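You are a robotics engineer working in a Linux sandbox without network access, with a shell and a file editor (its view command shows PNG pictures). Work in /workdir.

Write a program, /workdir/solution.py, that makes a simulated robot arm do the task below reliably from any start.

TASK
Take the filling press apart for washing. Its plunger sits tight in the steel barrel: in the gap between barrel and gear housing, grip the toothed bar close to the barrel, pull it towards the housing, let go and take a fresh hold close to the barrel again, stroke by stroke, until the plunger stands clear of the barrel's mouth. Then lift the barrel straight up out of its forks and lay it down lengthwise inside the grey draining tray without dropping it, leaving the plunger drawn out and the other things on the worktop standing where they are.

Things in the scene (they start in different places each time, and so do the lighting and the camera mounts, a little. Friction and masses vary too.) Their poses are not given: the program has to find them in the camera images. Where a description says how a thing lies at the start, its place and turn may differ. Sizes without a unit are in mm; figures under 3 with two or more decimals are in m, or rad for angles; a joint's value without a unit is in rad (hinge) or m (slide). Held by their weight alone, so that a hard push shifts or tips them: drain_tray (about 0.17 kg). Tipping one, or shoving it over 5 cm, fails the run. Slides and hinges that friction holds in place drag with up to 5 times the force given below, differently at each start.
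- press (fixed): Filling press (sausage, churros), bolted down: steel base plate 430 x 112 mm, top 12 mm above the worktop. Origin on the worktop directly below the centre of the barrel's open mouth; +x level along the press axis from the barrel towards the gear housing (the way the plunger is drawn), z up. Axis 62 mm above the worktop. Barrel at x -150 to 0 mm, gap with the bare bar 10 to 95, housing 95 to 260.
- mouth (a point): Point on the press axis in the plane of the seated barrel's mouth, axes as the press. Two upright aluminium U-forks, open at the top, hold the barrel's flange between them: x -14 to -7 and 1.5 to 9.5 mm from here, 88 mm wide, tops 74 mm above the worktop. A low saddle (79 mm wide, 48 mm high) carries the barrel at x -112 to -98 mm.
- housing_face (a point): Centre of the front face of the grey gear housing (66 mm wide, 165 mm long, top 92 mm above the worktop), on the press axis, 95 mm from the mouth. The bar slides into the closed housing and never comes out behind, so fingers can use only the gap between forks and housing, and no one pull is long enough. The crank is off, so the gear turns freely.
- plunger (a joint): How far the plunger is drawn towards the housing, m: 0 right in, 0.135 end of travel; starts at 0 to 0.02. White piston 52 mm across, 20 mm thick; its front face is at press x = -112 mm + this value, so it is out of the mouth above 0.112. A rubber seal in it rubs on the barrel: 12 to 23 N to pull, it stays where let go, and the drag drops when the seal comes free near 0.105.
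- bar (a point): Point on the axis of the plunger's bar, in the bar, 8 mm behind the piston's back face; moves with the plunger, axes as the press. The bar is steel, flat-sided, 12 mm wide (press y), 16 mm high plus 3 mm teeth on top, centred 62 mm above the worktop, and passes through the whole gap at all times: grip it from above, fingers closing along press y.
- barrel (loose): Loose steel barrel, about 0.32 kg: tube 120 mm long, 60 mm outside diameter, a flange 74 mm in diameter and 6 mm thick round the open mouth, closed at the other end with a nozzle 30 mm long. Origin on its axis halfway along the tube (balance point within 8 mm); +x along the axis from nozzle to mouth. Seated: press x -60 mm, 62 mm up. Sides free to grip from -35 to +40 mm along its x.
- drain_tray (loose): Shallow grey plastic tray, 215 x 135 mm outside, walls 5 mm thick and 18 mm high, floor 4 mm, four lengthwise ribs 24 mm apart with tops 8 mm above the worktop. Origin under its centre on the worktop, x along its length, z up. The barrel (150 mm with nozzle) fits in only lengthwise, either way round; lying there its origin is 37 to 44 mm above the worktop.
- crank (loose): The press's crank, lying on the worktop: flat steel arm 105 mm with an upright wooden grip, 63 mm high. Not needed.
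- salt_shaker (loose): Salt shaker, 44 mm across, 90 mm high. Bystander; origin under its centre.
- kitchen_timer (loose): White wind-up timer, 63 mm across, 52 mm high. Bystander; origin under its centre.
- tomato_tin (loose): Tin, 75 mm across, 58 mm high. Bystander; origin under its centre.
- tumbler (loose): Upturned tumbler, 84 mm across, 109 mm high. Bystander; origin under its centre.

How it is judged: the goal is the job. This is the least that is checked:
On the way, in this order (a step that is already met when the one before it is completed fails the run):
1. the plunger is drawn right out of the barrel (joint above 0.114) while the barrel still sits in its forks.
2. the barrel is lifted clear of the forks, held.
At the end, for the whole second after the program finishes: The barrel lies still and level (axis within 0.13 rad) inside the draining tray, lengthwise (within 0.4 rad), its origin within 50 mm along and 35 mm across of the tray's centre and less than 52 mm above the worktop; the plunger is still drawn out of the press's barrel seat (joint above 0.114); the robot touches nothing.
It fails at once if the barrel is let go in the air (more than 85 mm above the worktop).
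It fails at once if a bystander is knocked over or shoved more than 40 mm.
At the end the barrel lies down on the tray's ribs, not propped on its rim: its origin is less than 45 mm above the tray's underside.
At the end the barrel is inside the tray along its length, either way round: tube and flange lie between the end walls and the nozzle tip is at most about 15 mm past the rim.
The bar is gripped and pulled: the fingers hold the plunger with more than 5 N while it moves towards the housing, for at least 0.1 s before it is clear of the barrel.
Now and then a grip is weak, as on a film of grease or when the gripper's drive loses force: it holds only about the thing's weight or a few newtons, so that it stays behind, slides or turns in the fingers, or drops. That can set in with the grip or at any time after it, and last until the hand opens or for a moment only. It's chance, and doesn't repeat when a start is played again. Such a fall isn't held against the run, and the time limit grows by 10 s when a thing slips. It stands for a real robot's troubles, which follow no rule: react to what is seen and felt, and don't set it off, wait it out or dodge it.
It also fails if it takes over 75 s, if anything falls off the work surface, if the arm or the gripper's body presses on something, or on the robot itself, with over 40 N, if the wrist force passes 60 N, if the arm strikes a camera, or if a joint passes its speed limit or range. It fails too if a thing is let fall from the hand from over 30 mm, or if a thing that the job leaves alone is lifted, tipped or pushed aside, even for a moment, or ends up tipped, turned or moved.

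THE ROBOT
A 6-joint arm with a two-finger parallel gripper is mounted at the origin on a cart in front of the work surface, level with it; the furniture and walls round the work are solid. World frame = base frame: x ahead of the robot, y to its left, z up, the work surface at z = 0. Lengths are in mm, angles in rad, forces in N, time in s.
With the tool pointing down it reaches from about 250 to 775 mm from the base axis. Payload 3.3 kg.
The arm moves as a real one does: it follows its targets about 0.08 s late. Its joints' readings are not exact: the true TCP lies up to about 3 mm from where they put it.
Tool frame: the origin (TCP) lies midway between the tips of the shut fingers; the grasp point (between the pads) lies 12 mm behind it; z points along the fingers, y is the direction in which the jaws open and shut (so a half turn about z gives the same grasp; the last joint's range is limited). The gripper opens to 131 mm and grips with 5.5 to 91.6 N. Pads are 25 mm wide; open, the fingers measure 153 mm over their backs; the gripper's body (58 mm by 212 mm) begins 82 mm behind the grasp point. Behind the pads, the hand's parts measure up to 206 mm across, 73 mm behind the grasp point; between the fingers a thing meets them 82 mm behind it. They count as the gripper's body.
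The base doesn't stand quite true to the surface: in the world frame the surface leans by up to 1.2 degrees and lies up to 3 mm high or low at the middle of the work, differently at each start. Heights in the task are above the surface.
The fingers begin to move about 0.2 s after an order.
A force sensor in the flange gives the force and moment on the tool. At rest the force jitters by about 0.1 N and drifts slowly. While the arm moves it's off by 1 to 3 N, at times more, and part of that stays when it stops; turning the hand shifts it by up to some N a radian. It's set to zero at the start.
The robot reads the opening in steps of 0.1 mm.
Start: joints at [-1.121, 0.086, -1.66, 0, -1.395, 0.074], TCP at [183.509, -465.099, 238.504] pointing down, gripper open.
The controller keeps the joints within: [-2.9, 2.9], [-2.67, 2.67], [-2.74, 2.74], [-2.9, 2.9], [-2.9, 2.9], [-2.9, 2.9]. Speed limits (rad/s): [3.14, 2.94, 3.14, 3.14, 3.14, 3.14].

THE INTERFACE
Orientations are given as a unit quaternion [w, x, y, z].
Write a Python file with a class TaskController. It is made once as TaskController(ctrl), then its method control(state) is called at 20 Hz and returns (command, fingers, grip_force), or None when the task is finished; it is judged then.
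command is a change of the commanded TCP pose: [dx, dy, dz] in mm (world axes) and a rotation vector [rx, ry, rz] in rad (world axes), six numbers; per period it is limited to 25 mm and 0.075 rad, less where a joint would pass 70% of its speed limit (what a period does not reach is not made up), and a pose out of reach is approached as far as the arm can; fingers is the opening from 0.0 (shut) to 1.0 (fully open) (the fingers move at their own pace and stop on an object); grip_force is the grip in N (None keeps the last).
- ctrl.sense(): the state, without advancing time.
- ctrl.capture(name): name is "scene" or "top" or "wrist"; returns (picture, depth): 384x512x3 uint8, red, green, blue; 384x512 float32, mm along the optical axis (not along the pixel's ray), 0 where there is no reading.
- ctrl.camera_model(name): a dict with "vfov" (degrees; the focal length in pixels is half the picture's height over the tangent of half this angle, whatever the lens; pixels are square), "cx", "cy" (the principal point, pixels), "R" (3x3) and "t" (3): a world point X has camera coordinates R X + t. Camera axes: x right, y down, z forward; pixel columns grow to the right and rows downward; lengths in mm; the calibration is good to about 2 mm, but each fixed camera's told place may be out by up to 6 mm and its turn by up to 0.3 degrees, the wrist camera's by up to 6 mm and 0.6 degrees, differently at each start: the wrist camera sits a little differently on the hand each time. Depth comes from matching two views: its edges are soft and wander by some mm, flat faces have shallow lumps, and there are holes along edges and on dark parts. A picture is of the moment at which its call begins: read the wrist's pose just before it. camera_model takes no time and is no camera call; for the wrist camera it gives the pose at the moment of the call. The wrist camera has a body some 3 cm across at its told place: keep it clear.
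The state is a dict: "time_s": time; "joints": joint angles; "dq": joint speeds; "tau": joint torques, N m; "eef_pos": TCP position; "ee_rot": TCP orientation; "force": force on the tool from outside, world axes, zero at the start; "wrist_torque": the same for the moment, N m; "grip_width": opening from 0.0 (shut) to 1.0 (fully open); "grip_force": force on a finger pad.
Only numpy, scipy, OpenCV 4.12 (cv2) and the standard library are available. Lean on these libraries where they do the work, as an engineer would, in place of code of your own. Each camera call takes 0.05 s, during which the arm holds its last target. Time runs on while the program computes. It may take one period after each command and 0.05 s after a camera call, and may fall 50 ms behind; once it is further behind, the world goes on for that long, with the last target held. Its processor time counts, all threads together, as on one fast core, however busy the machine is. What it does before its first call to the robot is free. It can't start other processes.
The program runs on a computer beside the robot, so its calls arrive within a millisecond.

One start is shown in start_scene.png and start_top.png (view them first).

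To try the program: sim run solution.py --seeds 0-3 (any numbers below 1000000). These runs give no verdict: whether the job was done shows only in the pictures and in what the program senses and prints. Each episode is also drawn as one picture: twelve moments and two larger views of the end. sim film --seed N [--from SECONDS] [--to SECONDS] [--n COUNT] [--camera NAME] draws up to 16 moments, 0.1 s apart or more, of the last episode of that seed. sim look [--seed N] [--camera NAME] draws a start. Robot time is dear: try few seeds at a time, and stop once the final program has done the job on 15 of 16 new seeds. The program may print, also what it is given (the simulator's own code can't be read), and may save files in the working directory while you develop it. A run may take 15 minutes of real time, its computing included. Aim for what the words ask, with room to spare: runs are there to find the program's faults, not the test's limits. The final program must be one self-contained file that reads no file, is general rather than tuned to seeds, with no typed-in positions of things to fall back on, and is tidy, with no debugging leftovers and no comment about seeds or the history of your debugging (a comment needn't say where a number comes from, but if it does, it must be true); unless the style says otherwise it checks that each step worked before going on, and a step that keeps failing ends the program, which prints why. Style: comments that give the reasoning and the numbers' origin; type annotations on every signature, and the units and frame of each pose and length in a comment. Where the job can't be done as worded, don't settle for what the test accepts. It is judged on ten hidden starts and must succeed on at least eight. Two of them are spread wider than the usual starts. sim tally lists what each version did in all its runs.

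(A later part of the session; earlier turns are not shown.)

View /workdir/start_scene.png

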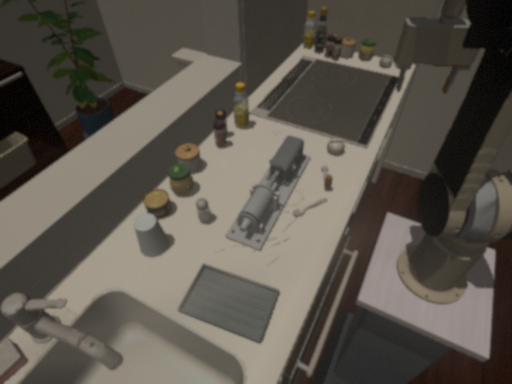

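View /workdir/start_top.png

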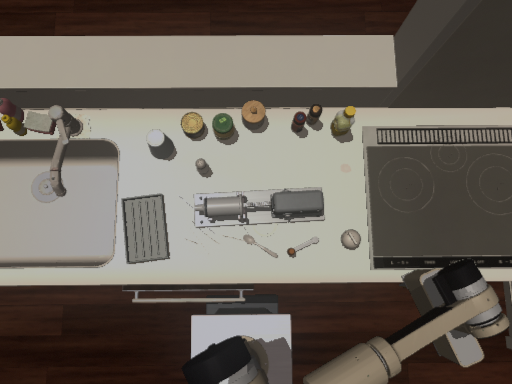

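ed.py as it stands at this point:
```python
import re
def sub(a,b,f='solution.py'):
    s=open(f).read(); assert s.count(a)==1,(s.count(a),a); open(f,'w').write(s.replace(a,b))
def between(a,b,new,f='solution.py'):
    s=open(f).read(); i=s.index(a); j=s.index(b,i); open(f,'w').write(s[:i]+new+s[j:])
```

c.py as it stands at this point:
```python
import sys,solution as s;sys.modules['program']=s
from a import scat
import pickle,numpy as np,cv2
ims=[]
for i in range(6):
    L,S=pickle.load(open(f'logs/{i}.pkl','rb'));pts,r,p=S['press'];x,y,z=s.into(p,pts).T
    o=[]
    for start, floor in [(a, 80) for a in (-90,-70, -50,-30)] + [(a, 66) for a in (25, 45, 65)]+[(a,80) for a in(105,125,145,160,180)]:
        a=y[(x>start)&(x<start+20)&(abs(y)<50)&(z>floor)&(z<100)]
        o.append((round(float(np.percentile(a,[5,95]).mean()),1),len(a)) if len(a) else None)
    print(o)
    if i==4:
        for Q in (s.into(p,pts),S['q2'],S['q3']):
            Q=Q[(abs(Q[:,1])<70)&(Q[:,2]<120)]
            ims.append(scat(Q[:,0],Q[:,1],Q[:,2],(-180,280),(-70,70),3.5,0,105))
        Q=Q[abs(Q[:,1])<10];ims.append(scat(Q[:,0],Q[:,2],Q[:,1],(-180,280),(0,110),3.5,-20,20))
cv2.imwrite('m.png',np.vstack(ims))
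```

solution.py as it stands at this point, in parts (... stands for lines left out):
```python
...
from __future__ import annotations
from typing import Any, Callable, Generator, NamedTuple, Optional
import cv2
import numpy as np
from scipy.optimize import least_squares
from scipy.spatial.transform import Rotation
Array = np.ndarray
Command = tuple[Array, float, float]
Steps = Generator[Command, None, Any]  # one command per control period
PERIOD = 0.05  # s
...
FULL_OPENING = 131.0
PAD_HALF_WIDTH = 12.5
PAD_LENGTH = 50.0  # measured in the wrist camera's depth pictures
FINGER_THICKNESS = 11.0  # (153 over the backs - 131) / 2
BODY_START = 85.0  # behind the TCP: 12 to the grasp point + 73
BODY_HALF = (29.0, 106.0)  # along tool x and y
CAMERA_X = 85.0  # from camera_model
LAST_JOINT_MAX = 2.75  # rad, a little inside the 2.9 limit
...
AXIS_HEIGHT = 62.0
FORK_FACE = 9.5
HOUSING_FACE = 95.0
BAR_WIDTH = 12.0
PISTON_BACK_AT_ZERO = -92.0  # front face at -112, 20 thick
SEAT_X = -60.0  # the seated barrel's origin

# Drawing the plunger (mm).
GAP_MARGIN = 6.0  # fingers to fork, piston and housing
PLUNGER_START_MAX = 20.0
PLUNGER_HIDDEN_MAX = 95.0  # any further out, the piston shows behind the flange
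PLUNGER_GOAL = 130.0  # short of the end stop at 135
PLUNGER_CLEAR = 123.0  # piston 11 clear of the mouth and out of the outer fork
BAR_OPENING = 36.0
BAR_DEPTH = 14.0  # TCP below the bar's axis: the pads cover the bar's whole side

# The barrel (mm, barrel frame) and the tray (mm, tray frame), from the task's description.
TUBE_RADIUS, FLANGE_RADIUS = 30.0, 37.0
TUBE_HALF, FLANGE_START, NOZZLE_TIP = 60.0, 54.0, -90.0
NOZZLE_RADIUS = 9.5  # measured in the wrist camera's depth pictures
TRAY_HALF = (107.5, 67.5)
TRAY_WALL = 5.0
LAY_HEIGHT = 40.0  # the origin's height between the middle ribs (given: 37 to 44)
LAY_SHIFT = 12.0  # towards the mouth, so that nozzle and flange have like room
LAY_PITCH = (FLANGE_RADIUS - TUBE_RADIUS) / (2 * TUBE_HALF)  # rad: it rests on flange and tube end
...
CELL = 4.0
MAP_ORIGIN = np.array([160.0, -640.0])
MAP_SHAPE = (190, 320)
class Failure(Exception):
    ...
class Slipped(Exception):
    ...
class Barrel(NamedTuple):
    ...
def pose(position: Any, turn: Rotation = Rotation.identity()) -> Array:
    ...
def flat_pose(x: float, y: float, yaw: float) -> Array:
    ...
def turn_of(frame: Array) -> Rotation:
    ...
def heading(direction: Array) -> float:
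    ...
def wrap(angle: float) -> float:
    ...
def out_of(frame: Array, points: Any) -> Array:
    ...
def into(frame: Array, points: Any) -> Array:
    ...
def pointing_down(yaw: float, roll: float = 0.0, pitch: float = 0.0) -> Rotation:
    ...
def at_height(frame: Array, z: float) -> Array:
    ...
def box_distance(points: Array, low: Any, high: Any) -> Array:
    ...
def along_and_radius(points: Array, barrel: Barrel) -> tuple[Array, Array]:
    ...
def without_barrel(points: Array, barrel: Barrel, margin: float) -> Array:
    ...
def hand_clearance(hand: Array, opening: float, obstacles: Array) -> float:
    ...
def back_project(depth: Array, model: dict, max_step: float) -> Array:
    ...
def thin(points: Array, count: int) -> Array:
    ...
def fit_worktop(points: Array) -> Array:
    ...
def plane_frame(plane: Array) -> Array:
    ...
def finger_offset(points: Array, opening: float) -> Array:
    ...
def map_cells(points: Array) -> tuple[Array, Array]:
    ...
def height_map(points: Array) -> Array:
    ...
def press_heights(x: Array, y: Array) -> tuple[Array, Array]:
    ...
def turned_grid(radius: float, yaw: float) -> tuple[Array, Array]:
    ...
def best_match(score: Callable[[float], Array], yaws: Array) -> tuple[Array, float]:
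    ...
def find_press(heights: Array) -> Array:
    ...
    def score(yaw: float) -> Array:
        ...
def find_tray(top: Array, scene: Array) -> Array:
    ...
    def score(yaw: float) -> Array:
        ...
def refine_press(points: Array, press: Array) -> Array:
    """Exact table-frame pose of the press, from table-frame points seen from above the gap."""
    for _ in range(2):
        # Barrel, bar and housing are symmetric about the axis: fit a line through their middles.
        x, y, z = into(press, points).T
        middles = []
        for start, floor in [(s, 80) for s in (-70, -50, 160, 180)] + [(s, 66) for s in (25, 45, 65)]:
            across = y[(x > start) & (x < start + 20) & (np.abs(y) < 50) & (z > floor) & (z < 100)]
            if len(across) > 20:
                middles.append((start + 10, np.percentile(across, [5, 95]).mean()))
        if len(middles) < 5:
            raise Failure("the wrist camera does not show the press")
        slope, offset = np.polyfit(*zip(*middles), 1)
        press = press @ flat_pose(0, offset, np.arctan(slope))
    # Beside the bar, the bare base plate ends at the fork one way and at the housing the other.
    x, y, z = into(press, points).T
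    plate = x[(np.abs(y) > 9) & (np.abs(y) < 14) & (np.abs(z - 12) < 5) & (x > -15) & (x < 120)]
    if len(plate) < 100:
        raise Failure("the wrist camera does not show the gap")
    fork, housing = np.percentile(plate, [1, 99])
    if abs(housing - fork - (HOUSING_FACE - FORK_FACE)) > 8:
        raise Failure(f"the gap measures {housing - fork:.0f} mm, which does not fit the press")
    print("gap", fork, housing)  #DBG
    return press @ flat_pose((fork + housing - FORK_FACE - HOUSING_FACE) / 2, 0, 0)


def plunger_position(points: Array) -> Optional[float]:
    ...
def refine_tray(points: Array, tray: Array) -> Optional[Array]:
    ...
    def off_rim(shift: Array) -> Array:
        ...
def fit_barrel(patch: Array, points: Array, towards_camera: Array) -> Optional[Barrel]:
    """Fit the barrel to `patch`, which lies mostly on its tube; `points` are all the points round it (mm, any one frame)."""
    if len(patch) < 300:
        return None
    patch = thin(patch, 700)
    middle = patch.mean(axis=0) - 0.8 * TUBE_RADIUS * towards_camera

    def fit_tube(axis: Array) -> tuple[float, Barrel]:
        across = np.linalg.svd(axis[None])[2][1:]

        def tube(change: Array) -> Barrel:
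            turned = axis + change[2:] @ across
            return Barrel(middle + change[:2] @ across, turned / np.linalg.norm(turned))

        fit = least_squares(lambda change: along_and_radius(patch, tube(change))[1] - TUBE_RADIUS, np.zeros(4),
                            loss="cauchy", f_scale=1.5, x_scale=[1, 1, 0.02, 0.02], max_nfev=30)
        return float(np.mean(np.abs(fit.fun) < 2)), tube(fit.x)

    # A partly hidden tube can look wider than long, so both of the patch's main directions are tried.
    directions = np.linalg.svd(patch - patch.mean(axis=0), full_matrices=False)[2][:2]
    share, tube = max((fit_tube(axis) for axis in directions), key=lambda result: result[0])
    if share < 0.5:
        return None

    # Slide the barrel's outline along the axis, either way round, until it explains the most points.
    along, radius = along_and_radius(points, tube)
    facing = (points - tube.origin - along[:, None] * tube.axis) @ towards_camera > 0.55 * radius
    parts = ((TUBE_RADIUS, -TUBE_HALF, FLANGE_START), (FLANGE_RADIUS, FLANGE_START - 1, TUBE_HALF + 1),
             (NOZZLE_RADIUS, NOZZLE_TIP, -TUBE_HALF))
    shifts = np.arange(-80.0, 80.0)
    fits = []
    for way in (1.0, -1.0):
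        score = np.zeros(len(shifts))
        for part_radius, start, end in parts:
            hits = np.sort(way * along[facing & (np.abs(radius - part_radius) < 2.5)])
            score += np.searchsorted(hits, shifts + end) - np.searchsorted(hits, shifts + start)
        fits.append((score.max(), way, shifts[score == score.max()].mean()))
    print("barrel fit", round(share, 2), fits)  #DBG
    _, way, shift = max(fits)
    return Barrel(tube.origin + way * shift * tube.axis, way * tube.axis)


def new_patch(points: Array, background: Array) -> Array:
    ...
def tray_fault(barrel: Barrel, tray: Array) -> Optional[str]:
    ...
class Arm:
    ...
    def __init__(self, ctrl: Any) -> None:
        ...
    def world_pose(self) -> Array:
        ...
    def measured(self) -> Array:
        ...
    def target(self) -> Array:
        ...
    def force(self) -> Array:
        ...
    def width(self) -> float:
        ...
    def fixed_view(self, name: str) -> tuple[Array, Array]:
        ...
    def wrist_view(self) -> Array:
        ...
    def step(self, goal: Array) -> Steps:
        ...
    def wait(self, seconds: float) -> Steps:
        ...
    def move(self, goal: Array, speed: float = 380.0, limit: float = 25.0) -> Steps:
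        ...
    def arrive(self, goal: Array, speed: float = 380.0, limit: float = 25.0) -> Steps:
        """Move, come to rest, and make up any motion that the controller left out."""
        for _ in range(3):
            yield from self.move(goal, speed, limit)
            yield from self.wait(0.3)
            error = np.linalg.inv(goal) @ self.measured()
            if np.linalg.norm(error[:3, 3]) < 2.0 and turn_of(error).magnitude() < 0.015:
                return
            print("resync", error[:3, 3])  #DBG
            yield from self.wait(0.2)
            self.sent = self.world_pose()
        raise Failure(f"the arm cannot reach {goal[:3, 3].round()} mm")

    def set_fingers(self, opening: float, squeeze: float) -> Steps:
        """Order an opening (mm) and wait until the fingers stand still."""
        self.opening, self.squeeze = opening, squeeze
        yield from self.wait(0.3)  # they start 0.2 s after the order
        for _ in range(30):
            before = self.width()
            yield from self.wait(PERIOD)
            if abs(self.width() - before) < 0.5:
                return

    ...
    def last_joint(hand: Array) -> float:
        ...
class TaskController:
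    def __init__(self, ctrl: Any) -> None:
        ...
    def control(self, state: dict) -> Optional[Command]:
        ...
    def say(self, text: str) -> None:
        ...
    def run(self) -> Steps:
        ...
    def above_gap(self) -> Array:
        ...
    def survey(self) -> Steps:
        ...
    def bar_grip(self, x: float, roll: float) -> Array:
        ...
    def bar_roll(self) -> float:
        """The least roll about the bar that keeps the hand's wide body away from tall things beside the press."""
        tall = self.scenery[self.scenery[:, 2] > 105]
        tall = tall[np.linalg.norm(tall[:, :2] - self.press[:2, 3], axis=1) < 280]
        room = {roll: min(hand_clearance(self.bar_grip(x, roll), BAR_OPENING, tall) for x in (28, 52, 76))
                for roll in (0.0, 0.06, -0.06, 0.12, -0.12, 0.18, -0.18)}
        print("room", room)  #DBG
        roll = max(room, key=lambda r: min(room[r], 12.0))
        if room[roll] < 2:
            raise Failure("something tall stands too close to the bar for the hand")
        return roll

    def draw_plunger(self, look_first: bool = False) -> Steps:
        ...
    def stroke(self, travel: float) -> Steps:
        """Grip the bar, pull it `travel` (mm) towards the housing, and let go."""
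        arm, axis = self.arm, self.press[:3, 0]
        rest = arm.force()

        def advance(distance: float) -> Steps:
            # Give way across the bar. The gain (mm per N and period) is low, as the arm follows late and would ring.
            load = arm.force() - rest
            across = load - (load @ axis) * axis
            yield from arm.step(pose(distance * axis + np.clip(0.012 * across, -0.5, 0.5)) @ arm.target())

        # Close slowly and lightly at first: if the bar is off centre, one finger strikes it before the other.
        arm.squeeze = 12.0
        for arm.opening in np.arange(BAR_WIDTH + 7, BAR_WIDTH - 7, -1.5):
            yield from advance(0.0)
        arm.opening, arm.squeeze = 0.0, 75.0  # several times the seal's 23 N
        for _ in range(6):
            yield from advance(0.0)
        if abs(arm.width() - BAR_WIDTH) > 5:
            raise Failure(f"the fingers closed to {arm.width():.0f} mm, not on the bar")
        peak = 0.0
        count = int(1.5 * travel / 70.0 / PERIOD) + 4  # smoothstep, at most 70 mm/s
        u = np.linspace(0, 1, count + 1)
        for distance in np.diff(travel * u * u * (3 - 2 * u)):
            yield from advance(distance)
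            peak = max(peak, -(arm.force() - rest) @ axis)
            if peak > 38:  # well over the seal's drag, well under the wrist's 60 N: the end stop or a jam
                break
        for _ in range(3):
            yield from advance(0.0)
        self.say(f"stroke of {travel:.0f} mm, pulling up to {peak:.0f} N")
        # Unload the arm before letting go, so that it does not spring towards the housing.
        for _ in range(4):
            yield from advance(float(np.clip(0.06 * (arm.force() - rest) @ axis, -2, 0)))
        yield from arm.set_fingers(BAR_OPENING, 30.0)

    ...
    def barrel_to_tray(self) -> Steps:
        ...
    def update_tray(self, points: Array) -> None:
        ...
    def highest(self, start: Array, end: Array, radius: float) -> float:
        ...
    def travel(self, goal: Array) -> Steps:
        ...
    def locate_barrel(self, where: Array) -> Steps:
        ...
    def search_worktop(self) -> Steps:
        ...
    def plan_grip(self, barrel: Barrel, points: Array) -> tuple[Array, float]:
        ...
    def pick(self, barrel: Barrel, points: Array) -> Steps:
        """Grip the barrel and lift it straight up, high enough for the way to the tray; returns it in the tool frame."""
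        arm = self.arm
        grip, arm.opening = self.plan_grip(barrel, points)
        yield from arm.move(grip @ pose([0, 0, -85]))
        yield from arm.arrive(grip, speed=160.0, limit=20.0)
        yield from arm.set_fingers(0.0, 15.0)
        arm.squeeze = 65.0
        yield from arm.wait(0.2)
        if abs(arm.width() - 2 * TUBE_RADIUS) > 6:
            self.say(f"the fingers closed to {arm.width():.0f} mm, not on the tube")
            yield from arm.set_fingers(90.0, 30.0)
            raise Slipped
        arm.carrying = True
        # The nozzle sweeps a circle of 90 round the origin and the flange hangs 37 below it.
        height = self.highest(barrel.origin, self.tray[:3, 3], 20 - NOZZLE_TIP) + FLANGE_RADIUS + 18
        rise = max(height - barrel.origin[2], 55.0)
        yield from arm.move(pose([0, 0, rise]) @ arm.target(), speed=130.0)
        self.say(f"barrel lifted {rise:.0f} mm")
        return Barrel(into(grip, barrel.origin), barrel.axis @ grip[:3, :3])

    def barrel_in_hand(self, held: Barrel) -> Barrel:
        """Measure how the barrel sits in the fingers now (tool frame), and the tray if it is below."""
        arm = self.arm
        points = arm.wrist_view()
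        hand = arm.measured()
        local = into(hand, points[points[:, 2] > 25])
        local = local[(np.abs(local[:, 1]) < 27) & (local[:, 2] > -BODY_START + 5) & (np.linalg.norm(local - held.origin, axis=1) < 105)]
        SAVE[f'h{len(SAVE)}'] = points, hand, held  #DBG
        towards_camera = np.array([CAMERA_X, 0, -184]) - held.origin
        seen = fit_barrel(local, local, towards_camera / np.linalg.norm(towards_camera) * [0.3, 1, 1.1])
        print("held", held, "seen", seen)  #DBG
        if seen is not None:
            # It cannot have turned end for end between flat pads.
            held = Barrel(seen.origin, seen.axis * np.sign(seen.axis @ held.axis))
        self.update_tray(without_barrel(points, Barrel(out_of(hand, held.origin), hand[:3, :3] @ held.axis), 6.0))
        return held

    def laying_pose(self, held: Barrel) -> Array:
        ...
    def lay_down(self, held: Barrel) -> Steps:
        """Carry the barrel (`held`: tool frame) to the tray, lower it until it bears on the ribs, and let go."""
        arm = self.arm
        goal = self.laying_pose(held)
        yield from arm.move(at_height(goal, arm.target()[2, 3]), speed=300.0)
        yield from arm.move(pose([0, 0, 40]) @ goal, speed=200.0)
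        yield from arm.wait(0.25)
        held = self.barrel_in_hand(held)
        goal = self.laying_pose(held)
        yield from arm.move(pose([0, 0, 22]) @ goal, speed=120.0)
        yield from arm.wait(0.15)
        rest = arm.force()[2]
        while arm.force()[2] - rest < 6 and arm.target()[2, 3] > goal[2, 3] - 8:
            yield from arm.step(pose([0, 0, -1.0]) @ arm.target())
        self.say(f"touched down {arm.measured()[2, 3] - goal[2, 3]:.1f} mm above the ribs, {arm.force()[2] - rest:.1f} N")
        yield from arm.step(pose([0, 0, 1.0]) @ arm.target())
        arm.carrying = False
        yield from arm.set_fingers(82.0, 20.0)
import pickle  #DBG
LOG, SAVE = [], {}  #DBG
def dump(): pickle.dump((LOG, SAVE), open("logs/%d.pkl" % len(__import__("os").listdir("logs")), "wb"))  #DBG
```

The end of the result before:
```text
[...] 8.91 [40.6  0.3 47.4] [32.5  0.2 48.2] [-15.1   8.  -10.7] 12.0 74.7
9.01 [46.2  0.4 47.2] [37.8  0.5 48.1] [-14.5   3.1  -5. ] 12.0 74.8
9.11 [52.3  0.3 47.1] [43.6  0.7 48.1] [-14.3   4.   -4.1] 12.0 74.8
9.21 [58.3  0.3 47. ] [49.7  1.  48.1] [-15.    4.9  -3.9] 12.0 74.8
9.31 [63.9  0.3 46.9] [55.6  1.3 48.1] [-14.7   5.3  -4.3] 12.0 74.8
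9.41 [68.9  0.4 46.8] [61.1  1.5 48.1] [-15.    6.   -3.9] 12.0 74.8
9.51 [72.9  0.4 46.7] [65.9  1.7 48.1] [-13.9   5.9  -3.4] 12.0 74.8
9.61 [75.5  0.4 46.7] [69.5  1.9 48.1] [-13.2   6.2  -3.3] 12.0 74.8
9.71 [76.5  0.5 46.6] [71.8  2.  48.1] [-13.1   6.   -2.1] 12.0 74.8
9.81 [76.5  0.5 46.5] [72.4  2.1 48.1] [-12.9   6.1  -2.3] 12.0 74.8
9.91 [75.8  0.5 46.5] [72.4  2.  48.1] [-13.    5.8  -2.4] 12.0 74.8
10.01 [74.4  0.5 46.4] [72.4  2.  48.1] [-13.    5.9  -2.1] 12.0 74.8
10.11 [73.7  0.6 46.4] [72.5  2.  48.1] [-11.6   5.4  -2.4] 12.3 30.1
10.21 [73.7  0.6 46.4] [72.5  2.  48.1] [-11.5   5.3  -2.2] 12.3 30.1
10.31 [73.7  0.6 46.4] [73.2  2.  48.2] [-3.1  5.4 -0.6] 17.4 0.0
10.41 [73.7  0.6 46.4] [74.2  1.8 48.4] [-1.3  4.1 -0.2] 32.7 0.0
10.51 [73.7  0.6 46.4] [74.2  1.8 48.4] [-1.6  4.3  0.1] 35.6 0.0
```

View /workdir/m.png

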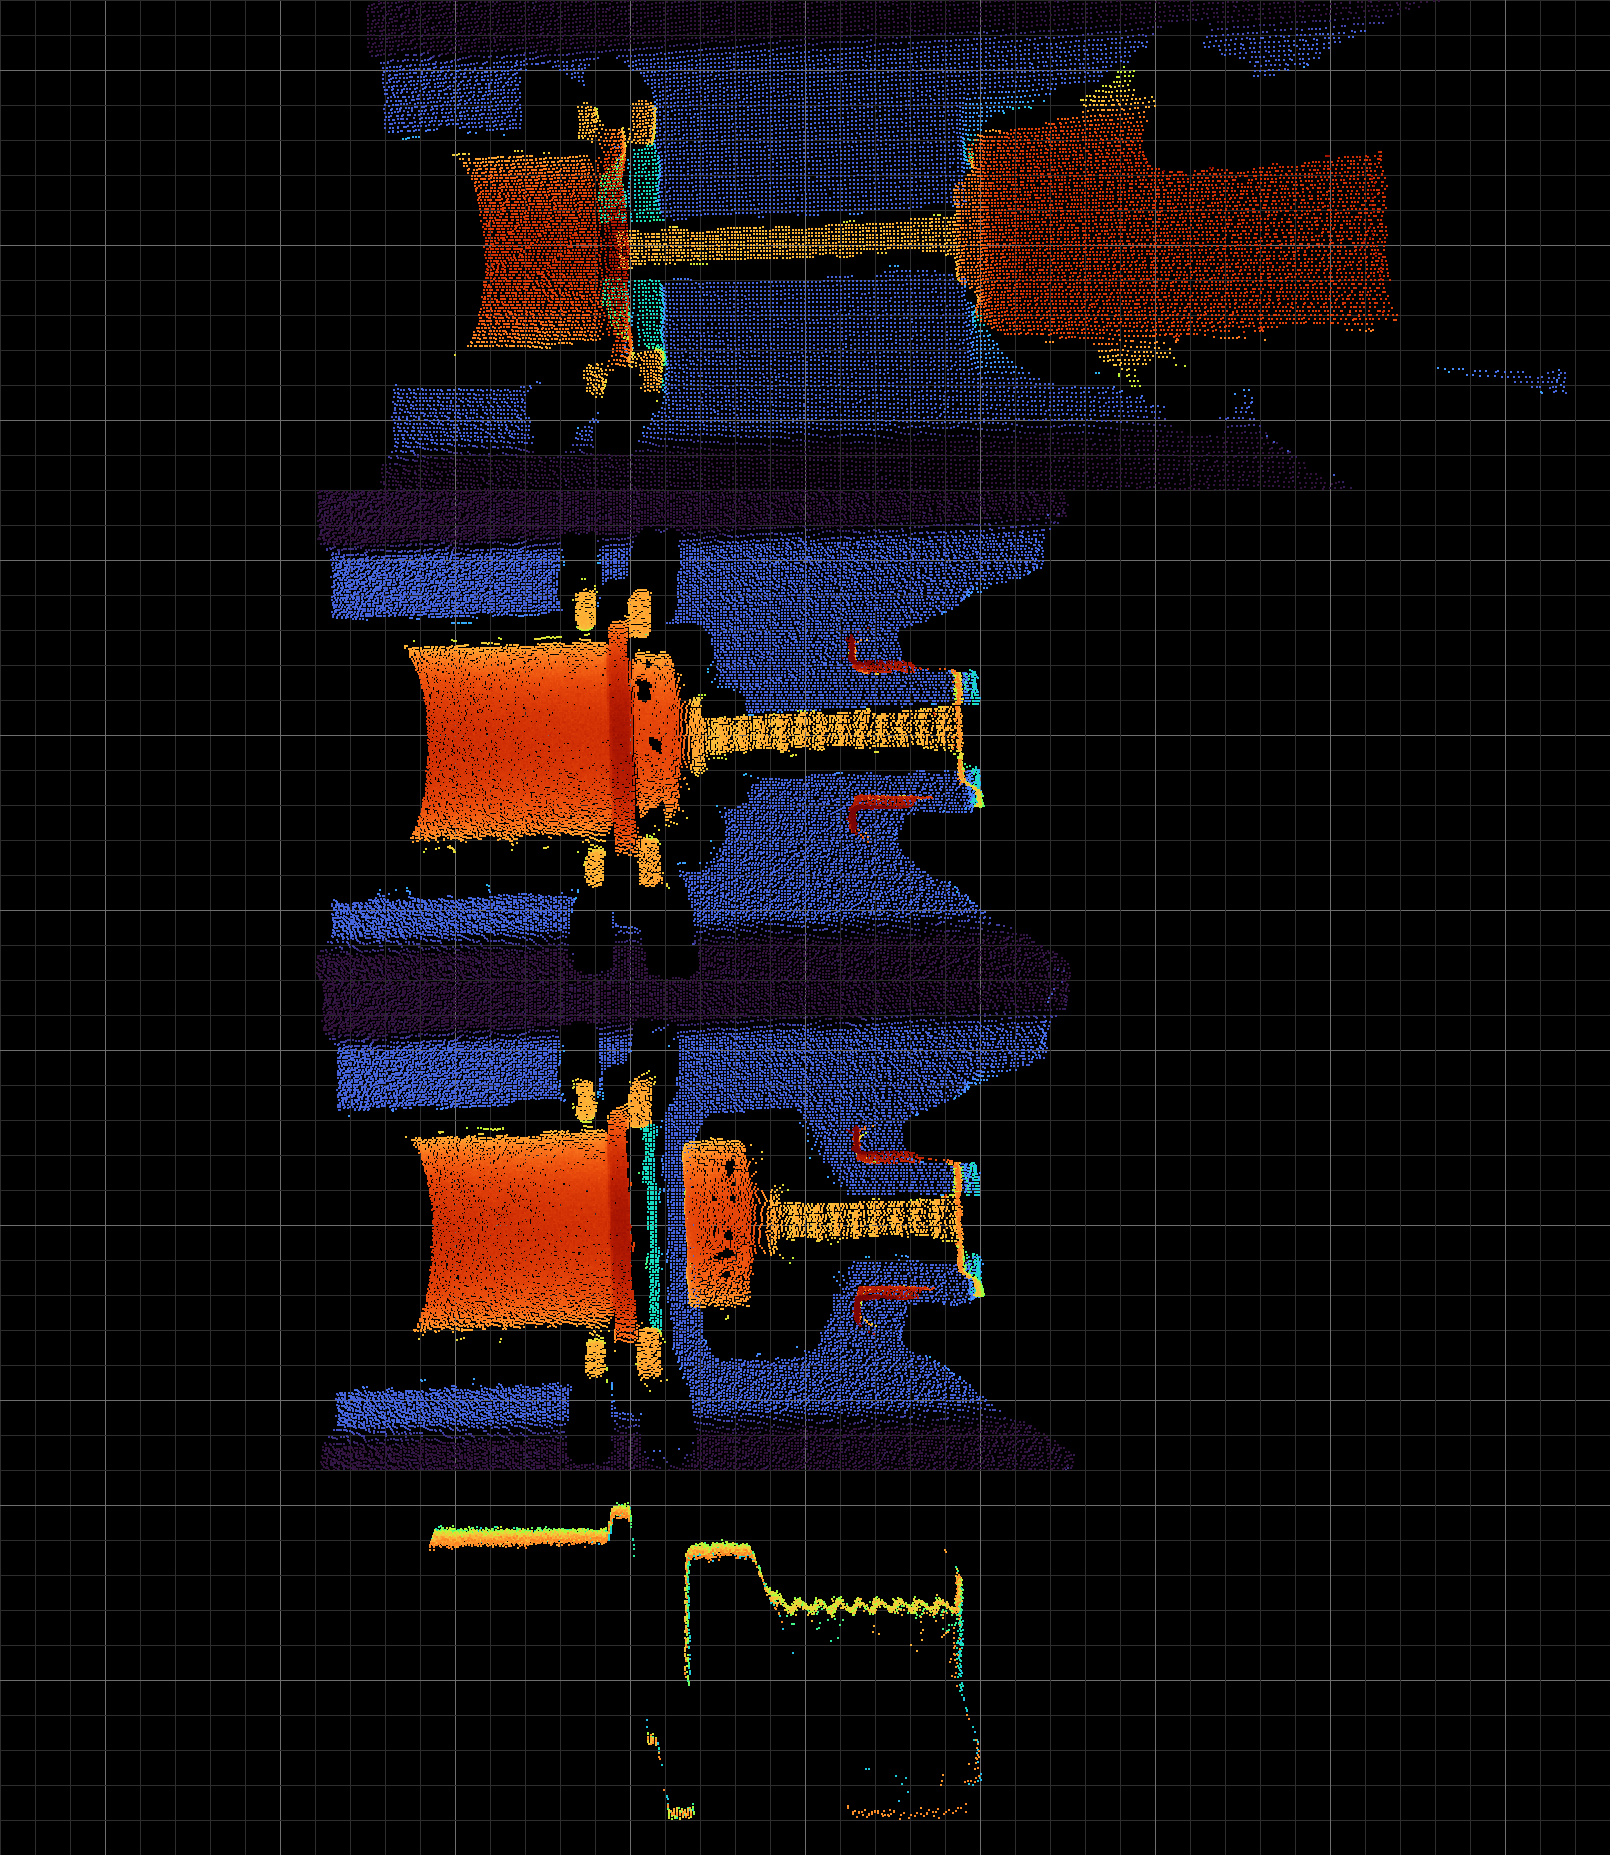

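```bash
cd /workdir; python3 - <<'E'
from ed import *
sub('''        x, y, z = into(press, points).T
        middles = []
        for start, floor in [(s, 80) for s in (-70, -50, 160, 180)] + [(s, 66) for s in (25, 45, 65)]:
            across = y[(x > start) & (x < start + 20) & (np.abs(y) < 50) & (z > floor) & (z < 100)]
            if len(across) > 20:
                middles.append((start + 10,''','''        # The fingers hide the housing's far part, so the slices end at x = 130.
        x, y, z = into(press, points).T
        middles = []
        for start, floor in [(s, 82) for s in (-35, -25, 110, 120)] + [(s, 66) for s in (25, 40, 55, 70)]:
            across = y[(x > start) & (x < start + 10) & (np.abs(y) < 50) & (z > floor) & (z < 100)]
            if len(across) > 20:
                middles.append((start + 5,''')
sub("if len(middles) < 5:","if len(middles) < 6:")
between('''            yield from self.wait(0.3)
            error''','''        raise Failure(f"the arm cannot reach''','''            yield from self.wait(0.2)
            for _ in range(14):
                yield from self.wait(PERIOD)
                error = np.linalg.inv(goal) @ self.measured()
                if np.linalg.norm(error[:3, 3]) < 2.0 and turn_of(error).magnitude() < 0.015 and np.abs(self.state["dq"]).max() < 0.02:
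                    return
            print("resync", error[:3, 3])  #DBG
            self.sent = self.world_pose()
''')
between('        peak = 0.0\n','        for _ in range(3):\n            yield from advance','''        left, pace, pull, peak = travel, 0.0, 0.0, 0.0
        # Up to 64 mm/s, easing in and out, and slower the harder the pull: at a jam it must stay under the wrist's 60 N.
        while left > 0 and pull < 42:
            pace = min(pace + 0.5, 3.2, np.sqrt(0.8 * left), 0.1 * (46 - pull), left)
            yield from advance(pace)
            left -= pace
            pull = -(arm.force() - rest) @ axis
            peak = max(peak, pull)
''')
sub('f"stroke of {travel:.0f} mm','f"stroke of {travel - left:.0f} mm')
sub('PLUNGER_CLEAR = 123.0  # piston 11 clear of the mouth and out of the outer fork','PLUNGER_CLEAR = 122.0  # piston 10 clear of the mouth and out of the outer fork')
between('''        yield from arm.move(pose([0, 0, 22]) @ goal''','import pickle','''        yield from arm.move(pose([0, 0, 14]) @ goal, speed=120.0)
        yield from arm.wait(0.15)
        rest = arm.force()[2]
        # The ribs are stiff, so the last part is slow: 20, then 10 mm/s.
        while arm.force()[2] - rest < 4 and (left := arm.target()[2, 3] - goal[2, 3]) > -10:
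            yield from arm.step(pose([0, 0, -1.0 if left > 5 else -0.5]) @ arm.target())
        self.say(f"touched down {arm.measured()[2, 3] - goal[2, 3]:.1f} mm above the ribs, {arm.force()[2] - rest:.1f} N")
        yield from arm.step(pose([0, 0, 1.0]) @ arm.target())
        arm.carrying = False
        yield from arm.set_fingers(82.0, 20.0)
''')
sub('''        return Barrel(into(grip, barrel.origin), barrel.axis @ grip[:3, :3])
''','''        return self.barrel_in_hand(Barrel(into(grip, barrel.origin), barrel.axis @ grip[:3, :3]))
''')
sub('''    print("barrel fit", round(share, 2), fits)  #DBG
''','')
sub('''        print("held", held, "seen", seen)  #DBG''','''        print("seen", seen and (seen.origin.round(1), seen.axis.round(3)))  #DBG''')
sub('''        print("room", room)  #DBG''','''        print("room", room[0.0])  #DBG''')
sub('''        self.update_tray(without_barrel(points, Barrel(out_of(hand, held.origin), hand[:3, :3] @ held.axis), 6.0))
''','''        if np.linalg.norm(hand[:2, 3] - self.tray[:2, 3]) < 60:
            self.update_tray(without_barrel(points, Barrel(out_of(hand, held.origin), hand[:3, :3] @ held.axis), 6.0))
''')
E
cat > c.py <<'E'
import sys,solution as s;sys.modules['program']=s
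import pickle,numpy as np,cv2
for i in range(6):
    L,S=pickle.load(open(f'logs/{i}.pkl','rb'));pts,r,p=S['press'];q=s.refine_press(pts,r);print(s.heading(q[:,0])-s.heading(p[:,0]),s.into(p,q[:3,3]))
E
python3 c.py; sim run solution.py --seeds 6-13 | grep -v "drawn, pic"
```

```text
gap 17.44548314291338 103.52475329645173
0.0069245700605016225 [-0.15507814 -0.0938706   0.        ]
gap 9.42840771937632 93.82960307355125
-0.005617560588546677 [-0.05830779  0.00416454  0.        ]
gap 8.871090731684934 95.09386934671357
-0.013043785619729187 [0.20240615 0.50009984 0.        ]
gap 15.86203417930482 102.06429339356056
-0.011507736157011728 [-0.29321036  0.11739652  0.        ]
gap 13.529164341450796 99.40643735161227
0.04013015210408133 [ 0.20259868 -0.5083109   0.        ]
gap 13.292233205321082 99.5222660498663
0.0026873093938160064 [-0.00353695 -0.13910179  0.        ]
seed 6: ran (30.8 s, 1.35 s of it while the program computed)
  peaks (forces smoothed over 0.04 s; joint_speed as a share of its limit): {'wrist_N': 22.86, 'joint_speed': 0.3}
  printed:
    ridge 14.555736541748047
    gap 5.892357979387295 91.97536552639478
      5.6 s  press at [526. -82.] mm, tray at [398. 202.] mm
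    fix [ 0.3 -3.1  4.1] [-0.0028  0.005  -0.    ] -3.721994009239654 [-6.3  1.8  0. ] -1.3264502315156905 -1.339464378772278
    room 99.0
      5.7 s  plunger at None
      9.7 s  stroke of 48 mm, pulling up to 14 N
     10.7 s  plunger at None
     13.6 s  stroke of 48 mm, pulling up to 14 N
     14.6 s  plunger at 101.03560760196486
     17.2 s  stroke of 29 mm, pulling up to 13 N
     18.4 s  plunger at 126.13628779911986
     18.4 s  plunger drawn 126 mm after 3 strokes
     20.2 s  barrel at [ 164.4 -193.4   62.4] mm in the tray's frame: not between the tray's walls
    [ 0.46136073 -0.887212    0.00107005] [-58.56529535  -1.88368947  62.4325719 ] [0.99999201 0.00385055 0.00107005]
    grip 0.0 0.0 86.0 20.0 15.600750079131945
     23.4 s  barrel lifted 81 mm
    seen (array([  2. ,  -0.2, -21.2]), array([-1.   , -0.004, -0.003]))
    seen (array([  2.2,  -0.2, -21.2]), array([-1.   , -0.006, -0.004]))
    tray [ 4.90120266 -0.55256635 -0.01473071] (np.int64(423), np.int64(420), np.int64(389)) 1278
     27.1 s  touched down 1.9 mm above the ribs, 4.7 N
    tray [0.18189645 1.46414993 0.00414076] (np.int64(683), np.int64(626), np.int64(820)) 2255
     29.3 s  barrel at [14.5 -0.4 41.6] mm in the tray's frame: lying right
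    [0.99727901 0.00665903 0.07341828] [-297.15172297  -41.90443293   41.56566734] [0.46017101 0.88478946 0.07341828]
     29.3 s  done
seed 7: ran (31.22 s, 1.37 s of it while the program computed)
  peaks (forces smoothed over 0.04 s; joint_speed as a share of its limit): {'wrist_N': 19.89, 'joint_speed': 0.29}
  printed:
    ridge 12.965667724609375
    gap 13.841576902813763 99.91135364395906
      5.2 s  press at [538. -88.] mm, tray at [506. 176.] mm
    fix [0.4 0.3 1.8] [-0.001  -0.0008  0.    ] 1.5363497576383494 [-6.1 -3.8  0. ] -1.7191493132144147 -1.722439866752798
    room 99.0
      5.3 s  plunger at None
      9.3 s  stroke of 48 mm, pulling up to 10 N
     10.2 s  plunger at None
     13.2 s  stroke of 48 mm, pulling up to 10 N
     14.1 s  plunger at 110.1543753865966
     16.4 s  stroke of 20 mm, pulling up to 7 N
     17.6 s  plunger at 129.83554959155387
     17.6 s  plunger drawn 130 mm after 3 strokes
     19.4 s  barrel at [  61.4 -200.6   61.9] mm in the tray's frame: not between the tray's walls
    [-5.21187239e-02 -9.98640872e-01  2.19294997e-04] [-58.59078435  -0.74978829  61.8875087 ] [ 9.99986359e-01 -5.21854093e-03  2.19294997e-04]
    grip 0.0 0.0 86.0 20.0 21.39570500030026
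     22.6 s  barrel lifted 81 mm
    seen (array([  2.2,   0. , -20.9]), array([-1.   ,  0.002, -0.002]))
    seen (array([  2. ,  -0. , -20.8]), array([-1.   , -0.001, -0.002]))
    tray [ 3.50030549  1.79422378 -0.02828553] (np.int64(619), np.int64(533), np.int64(544)) 1773
     27.0 s  touched down 0.4 mm above the ribs, 4.6 N
    tray [3.49224204e-02 1.76293899e+00 9.82453638e-04] (np.int64(594), np.int64(583), np.int64(685)) 1951
     29.8 s  barrel at [14.3 -0.4 40.5] mm in the tray's frame: lying right
    [0.99739317 0.00302367 0.07209527] [-259.70521763  -53.75230118   40.4634819 ] [-0.0225914   0.99714187  0.07209527]
     29.8 s  done
seed 8: ran (30.88 s, 1.23 s of it while the program computed)
  peaks (forces smoothed over 0.04 s; joint_speed as a share of its limit): {'wrist_N': 23.63, 'joint_speed': 0.29}
  printed:
    ridge 14.125665664672852
    gap 11.41157069438905 97.33242550912594
      5.5 s  press at [449.  -6.] mm, tray at [477. 242.] mm
    fix [1.8 0.5 1.2] [ 0.0052  0.0067 -0.    ] -4.716566592248252 [ 0.7 -2.1  0. ] -1.439896632895322 -1.4530076795226812
    room 99.0
      5.5 s  plunger at None
      9.5 s  stroke of 48 mm, pulling up to 14 N
     10.5 s  plunger at None
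     13.4 s  stroke of 48 mm, pulling up to 13 N
     14.4 s  plunger at None
     17.1 s  stroke of 35 mm, pulling up to 13 N
     18.2 s  plunger at 123.08414283473225
     18.2 s  plunger drawn 123 mm after 3 strokes
     20.0 s  barrel at [  -4.5 -193.6   62.5] mm in the tray's frame: not between the tray's walls
    [ 2.85974484e-01 -9.58237200e-01  2.50969668e-04] [-58.93805408  -3.1872625   62.45934446] [ 9.99997327e-01 -2.29833168e-03  2.50969668e-04]
    grip 0.0 0.0 86.0 20.0 16.781084978153864
     23.2 s  barrel lifted 81 mm
    seen (array([  1.8,  -0. , -21. ]), array([-1.   ,  0.002, -0.006]))
    seen (array([  2.4,  -0.1, -21.1]), array([-1.   ,  0.   , -0.007]))
    tray [-0.14278885  2.33681268 -0.00430542] (np.int64(451), np.int64(410), np.int64(407)) 1358
     27.0 s  touched down 2.1 mm above the ribs, 4.5 N
    tray [-0.05430913  1.58070629  0.00203534] (np.int64(627), np.int64(655), np.int64(821)) 2247
     29.5 s  barrel at [16.  -0.3 41.8] mm in the tray's frame: lying right
    [9.97218692e-01 3.78650418e-04 7.45301039e-02] [-241.85857362   73.07035288   41.76991394] [0.28917923 0.95436924 0.0745301 ]
     29.5 s  done
seed 9: ran (34.35 s, 1.55 s of it while the program computed)
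  peaks (forces smoothed over 0.04 s; joint_speed as a share of its limit): {'wrist_N': 24.93, 'joint_speed': 0.3}
  printed:
    ridge 12.868812561035156
    gap 12.491777377099995 99.27569228289266
      5.8 s  press at [ 527. -113.] mm, tray at [419. 187.] mm
    fix [-0.6 -3.9  1. ] [0.0004 0.0118 0.    ] -0.5092467450026418 [-8.9 -4.6  0. ] -1.4660765716752369 -1.468401933807966
    room 99.0
      5.8 s  plunger at None
      9.8 s  stroke of 48 mm, pulling up to 13 N
     10.8 s  plunger at None
     13.8 s  stroke of 48 mm, pulling up to 14 N
     14.8 s  plunger at None
     17.4 s  stroke of 35 mm, pulling up to 14 N
     18.5 s  plunger at 118.70041350078357
     20.6 s  stroke of 11 mm, pulling up to 9 N
     21.8 s  plunger at 126.80550208587474
     21.8 s  plunger drawn 127 mm after 4 strokes
     23.6 s  barrel at [ 155.4 -209.3   62. ] mm in the tray's frame: not between the tray's walls
    [ 0.33686045 -0.94155034 -0.0028271 ] [-59.84432745  -1.72506952  61.95501218] [ 0.99999102 -0.00315857 -0.0028271 ]
    grip 0.0 0.0 86.0 20.0 17.840425199582292
     26.8 s  barrel lifted 81 mm
    seen (array([  0.9,  -0.3, -21.1]), array([-1.   , -0.003, -0.008]))
    seen (array([  0.9,  -0.3, -21.1]), array([-1.   , -0.005, -0.006]))
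    tray [ 2.62114189 -3.01185628 -0.01685737] (np.int64(542), np.int64(575), np.int64(533)) 1715
     30.8 s  touched down 0.4 mm above the ribs, 7.9 N
    tray [0.00499006 1.4835952  0.00160962] (np.int64(615), np.int64(570), np.int64(676)) 1944
     33.0 s  barrel at [15.  -0.4 40.5] mm in the tray's frame: lying right
    [0.99750863 0.00158138 0.07052689] [-301.43092949  -60.93721216   40.46474287] [0.35177314 0.93342467 0.07052689]
     33.0 s  done
seed 10: ran (31.63 s, 1.63 s of it while the program computed)
  peaks (forces smoothed over 0.04 s; joint_speed as a share of its limit): {'wrist_N': 19.22, 'joint_speed': 0.28}
  printed:
    ridge 12.640898704528809
    gap 13.040440682718177 99.50772724876389
      5.4 s  press at [ 576. -119.] mm, tray at [432. 237.] mm
    fix [ 3.6  2.6 -3.1] [-0.0048  0.0042  0.    ] -0.06555228312703862 [-3.9 -3.1  0. ] -1.8325957145940461 -1.828206227576974
    room 70.94339809611893
      5.4 s  plunger at None
      9.4 s  stroke of 48 mm, pulling up to 15 N
     10.4 s  plunger at None
     13.3 s  stroke of 48 mm, pulling up to 16 N
     14.3 s  plunger at 95.89297120705166
     17.0 s  stroke of 34 mm, pulling up to 16 N
     18.1 s  plunger at 126.33717602719861
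     18.1 s  plunger drawn 126 mm after 3 strokes
     19.9 s  barrel at [ 147.2 -303.4   61.8] mm in the tray's frame: not between the tray's walls
    [-2.92285943e-01 -9.56330778e-01 -6.08597282e-04] [-59.52859597  -1.49326904  61.77851886] [ 9.99990570e-01 -4.29985059e-03 -6.08597282e-04]
    grip 0.0 0.0 86.0 20.0 17.418727829423748
     23.2 s  barrel lifted 81 mm
    seen (array([  1.6,  -0.3, -21.1]), array([-1.   , -0.001, -0.007]))
    seen (array([  2.2,  -0.1, -21.1]), array([-1.   ,  0.002, -0.006]))
    tray [ 1.19072158 -2.30816678 -0.01063487] (np.int64(495), np.int64(496), np.int64(461)) 1507
     27.9 s  touched down -0.6 mm above the ribs, 5.6 N
    tray [-0.16247724  1.43484973  0.00341919] (np.int64(477), np.int64(475), np.int64(541)) 1560
     30.2 s  barrel at [14.6 -0.4 39.3] mm in the tray's frame: lying right
    [ 0.99756933 -0.00826118  0.06918953] [-310.78634186 -214.5038754    39.27466287] [-0.27264285  0.95962424  0.06918953]
     30.2 s  done
seed 11: ran (31.19 s, 1.69 s of it while the program computed)
  peaks (forces smoothed over 0.04 s; joint_speed as a share of its limit): {'wrist_N': 21.2, 'joint_speed': 0.5}
  printed:
    ridge 12.400422096252441
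    gap 10.541842452948083 96.88360818391489
      5.8 s  press at [566. -77.] mm, tray at [470. 175.] mm
    fix [ 4.9 -3.7 -1.6] [ 0.0124  0.0068 -0.    ] -1.4010865045233254 [ 6.3 -1.   0. ] -1.4922565104551517 -1.5179173782825808
    room 84.04859953057233
      5.9 s  plunger at None
      9.9 s  stroke of 48 mm, pulling up to 12 N
     10.9 s  plunger at None
     13.8 s  stroke of 48 mm, pulling up to 12 N
     14.7 s  plunger at 109.97003168289044
     17.1 s  stroke of 20 mm, pulling up to 8 N
     18.2 s  plunger at 128.69065342463165
     18.2 s  plunger drawn 129 mm after 3 strokes
     20.0 s  barrel at [  70.  -202.3   62.5] mm in the tray's frame: not between the tray's walls
    [-0.05341576 -0.99856869 -0.00270546] [-58.36740779  -2.14375278  62.51308882] [ 0.99999506 -0.00160058 -0.00270546]
    grip 0.0 0.0 86.0 20.0 18.541974078811275
     23.3 s  barrel lifted 80 mm
    seen (array([  1.8,  -0.2, -21.2]), array([-1.   , -0.   , -0.009]))
    seen (array([  1.8,  -0.3, -21.3]), array([-1.   , -0.005, -0.01 ]))
    tray [ 0.43420952 -0.67356385 -0.03921746] (np.int64(625), np.int64(572), np.int64(505)) 1766
     27.5 s  touched down 1.5 mm above the ribs, 5.4 N
    tray [-0.84446435  0.45160104 -0.00116757] (np.int64(641), np.int64(490), np.int64(689)) 1912
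     29.8 s  barrel at [-14.7  -0.1  40.3] mm in the tray's frame: lying right
    [-0.99721429 -0.00223989  0.07455633] [-256.20706942  -97.65437025   40.31926309] [ 0.01366335 -0.99712319  0.07455633]
     29.8 s  done
seed 12: ran (30.48 s, 0.98 s of it while the program computed)
  peaks (forces smoothed over 0.04 s; joint_speed as a share of its limit): {'wrist_N': 25.57, 'joint_speed': 0.27}
  printed:
    ridge 12.488503456115723
    gap 15.850606145943283 102.58171751027172
      5.0 s  press at [535. -43.] mm, tray at [511. 285.] mm
    fix [-2.  -0.6  3.8] [-0.0073  0.0062  0.    ] -1.8673965920869882 [-1.4 -6.9  0. ] -1.6667894356545847 -1.6861431556122966
    room 99.0
      5.1 s  plunger at None
      9.1 s  stroke of 48 mm, pulling up to 16 N
     10.1 s  plunger at None
     13.0 s  stroke of 48 mm, pulling up to 17 N
     14.0 s  plunger at 107.0335805529986
     16.4 s  stroke of 23 mm, pulling up to 12 N
     17.5 s  plunger at 128.06027546339283
     17.5 s  plunger drawn 128 mm after 3 strokes
     19.3 s  barrel at [  92.6 -253.9   62.4] mm in the tray's frame: not between the tray's walls
    [ 1.31653719e-01 -9.91295715e-01  3.22656713e-04] [-59.31726917  -2.42920978  62.38044238] [9.99995334e-01 3.03777120e-03 3.22656713e-04]
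    grip 0.0 0.0 86.0 20.0 16.84397825153664
     22.6 s  barrel lifted 81 mm
    seen (array([  2.4,  -0.1, -21.1]), array([-1.   , -0.005, -0.002]))
    seen (array([  2.2,  -0. , -21. ]), array([-1.   , -0.003, -0.002]))
    tray [-1.7128697  -2.5732536   0.02892489] (np.int64(466), np.int64(436), np.int64(422)) 1372
     26.7 s  touched down 1.6 mm above the ribs, 8.2 N
    tray [-1.26267178e-01  1.65914199e+00 -6.29576001e-04] (np.int64(725), np.int64(645), np.int64(809)) 2285
     29.1 s  barrel at [14.7 -0.2 41.6] mm in the tray's frame: lying right
    [ 0.99754271 -0.00193195  0.07003433] [-320.73143881  -48.98522013   41.6053307 ] [0.10220895 0.99229458 0.07003433]
     29.1 s  done
seed 13: ran (30.52 s, 1.12 s of it while the program computed)
  peaks (forces smoothed over 0.04 s; joint_speed as a share of its limit): {'wrist_N': 15.45, 'joint_speed': 0.28}
  printed:
    ridge 12.046754837036133
    gap 17.77684064896987 104.74320920583466
      4.7 s  press at [ 552. -134.] mm, tray at [520. 202.] mm
    fix [-0.4 -4.7  3.1] [ 0.0035  0.0114 -0.    ] -4.473398291415233 [-7.8 -6.2  0. ] -2.0245819323134224 -2.0418220304795778
    room 86.15508502955184
      4.7 s  plunger at None
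      8.7 s  stroke of 48 mm, pulling up to 13 N
      9.7 s  plunger at None
     12.6 s  stroke of 48 mm, pulling up to 12 N
     13.6 s  plunger at 106.59279848071051
     16.0 s  stroke of 23 mm, pulling up to 8 N
     17.2 s  plunger at 127.03460462367573
     17.2 s  plunger drawn 127 mm after 3 strokes
     19.0 s  barrel at [ 105.5 -268.1   62.2] mm in the tray's frame: not between the tray's walls
    [-3.02716048e-01 -9.53080665e-01 -4.90501878e-04] [-59.36556288  -1.73780635  62.21449141] [ 9.99938847e-01 -1.10481593e-02 -4.90501878e-04]
    grip 0.0 0.0 86.0 20.0 19.114407393234107
     22.2 s  barrel lifted 81 mm
    seen (array([ 1.1, -0.3, -8.5]), array([-1.   , -0.001, -0.004]))
    seen (array([ 2. , -0.2, -8.5]), array([-1.   , -0.   , -0.004]))
    tray [-0.30906103  1.0749726  -0.05163003] (np.int64(574), np.int64(576), np.int64(548)) 1759
     26.8 s  touched down 1.5 mm above the ribs, 6.4 N
    tray [-9.57438650e-02  2.05373022e+00  4.67172200e-04] (np.int64(674), np.int64(684), np.int64(805)) 2267
     29.1 s  barrel at [14.8 -0.4 41.8] mm in the tray's frame: lying right
    [ 0.99763202 -0.00364987  0.06868058] [-291.04589277 -167.71102127   41.84592222] [-0.23876067  0.96864664  0.06868058]
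     29.1 s  done
8 run
```

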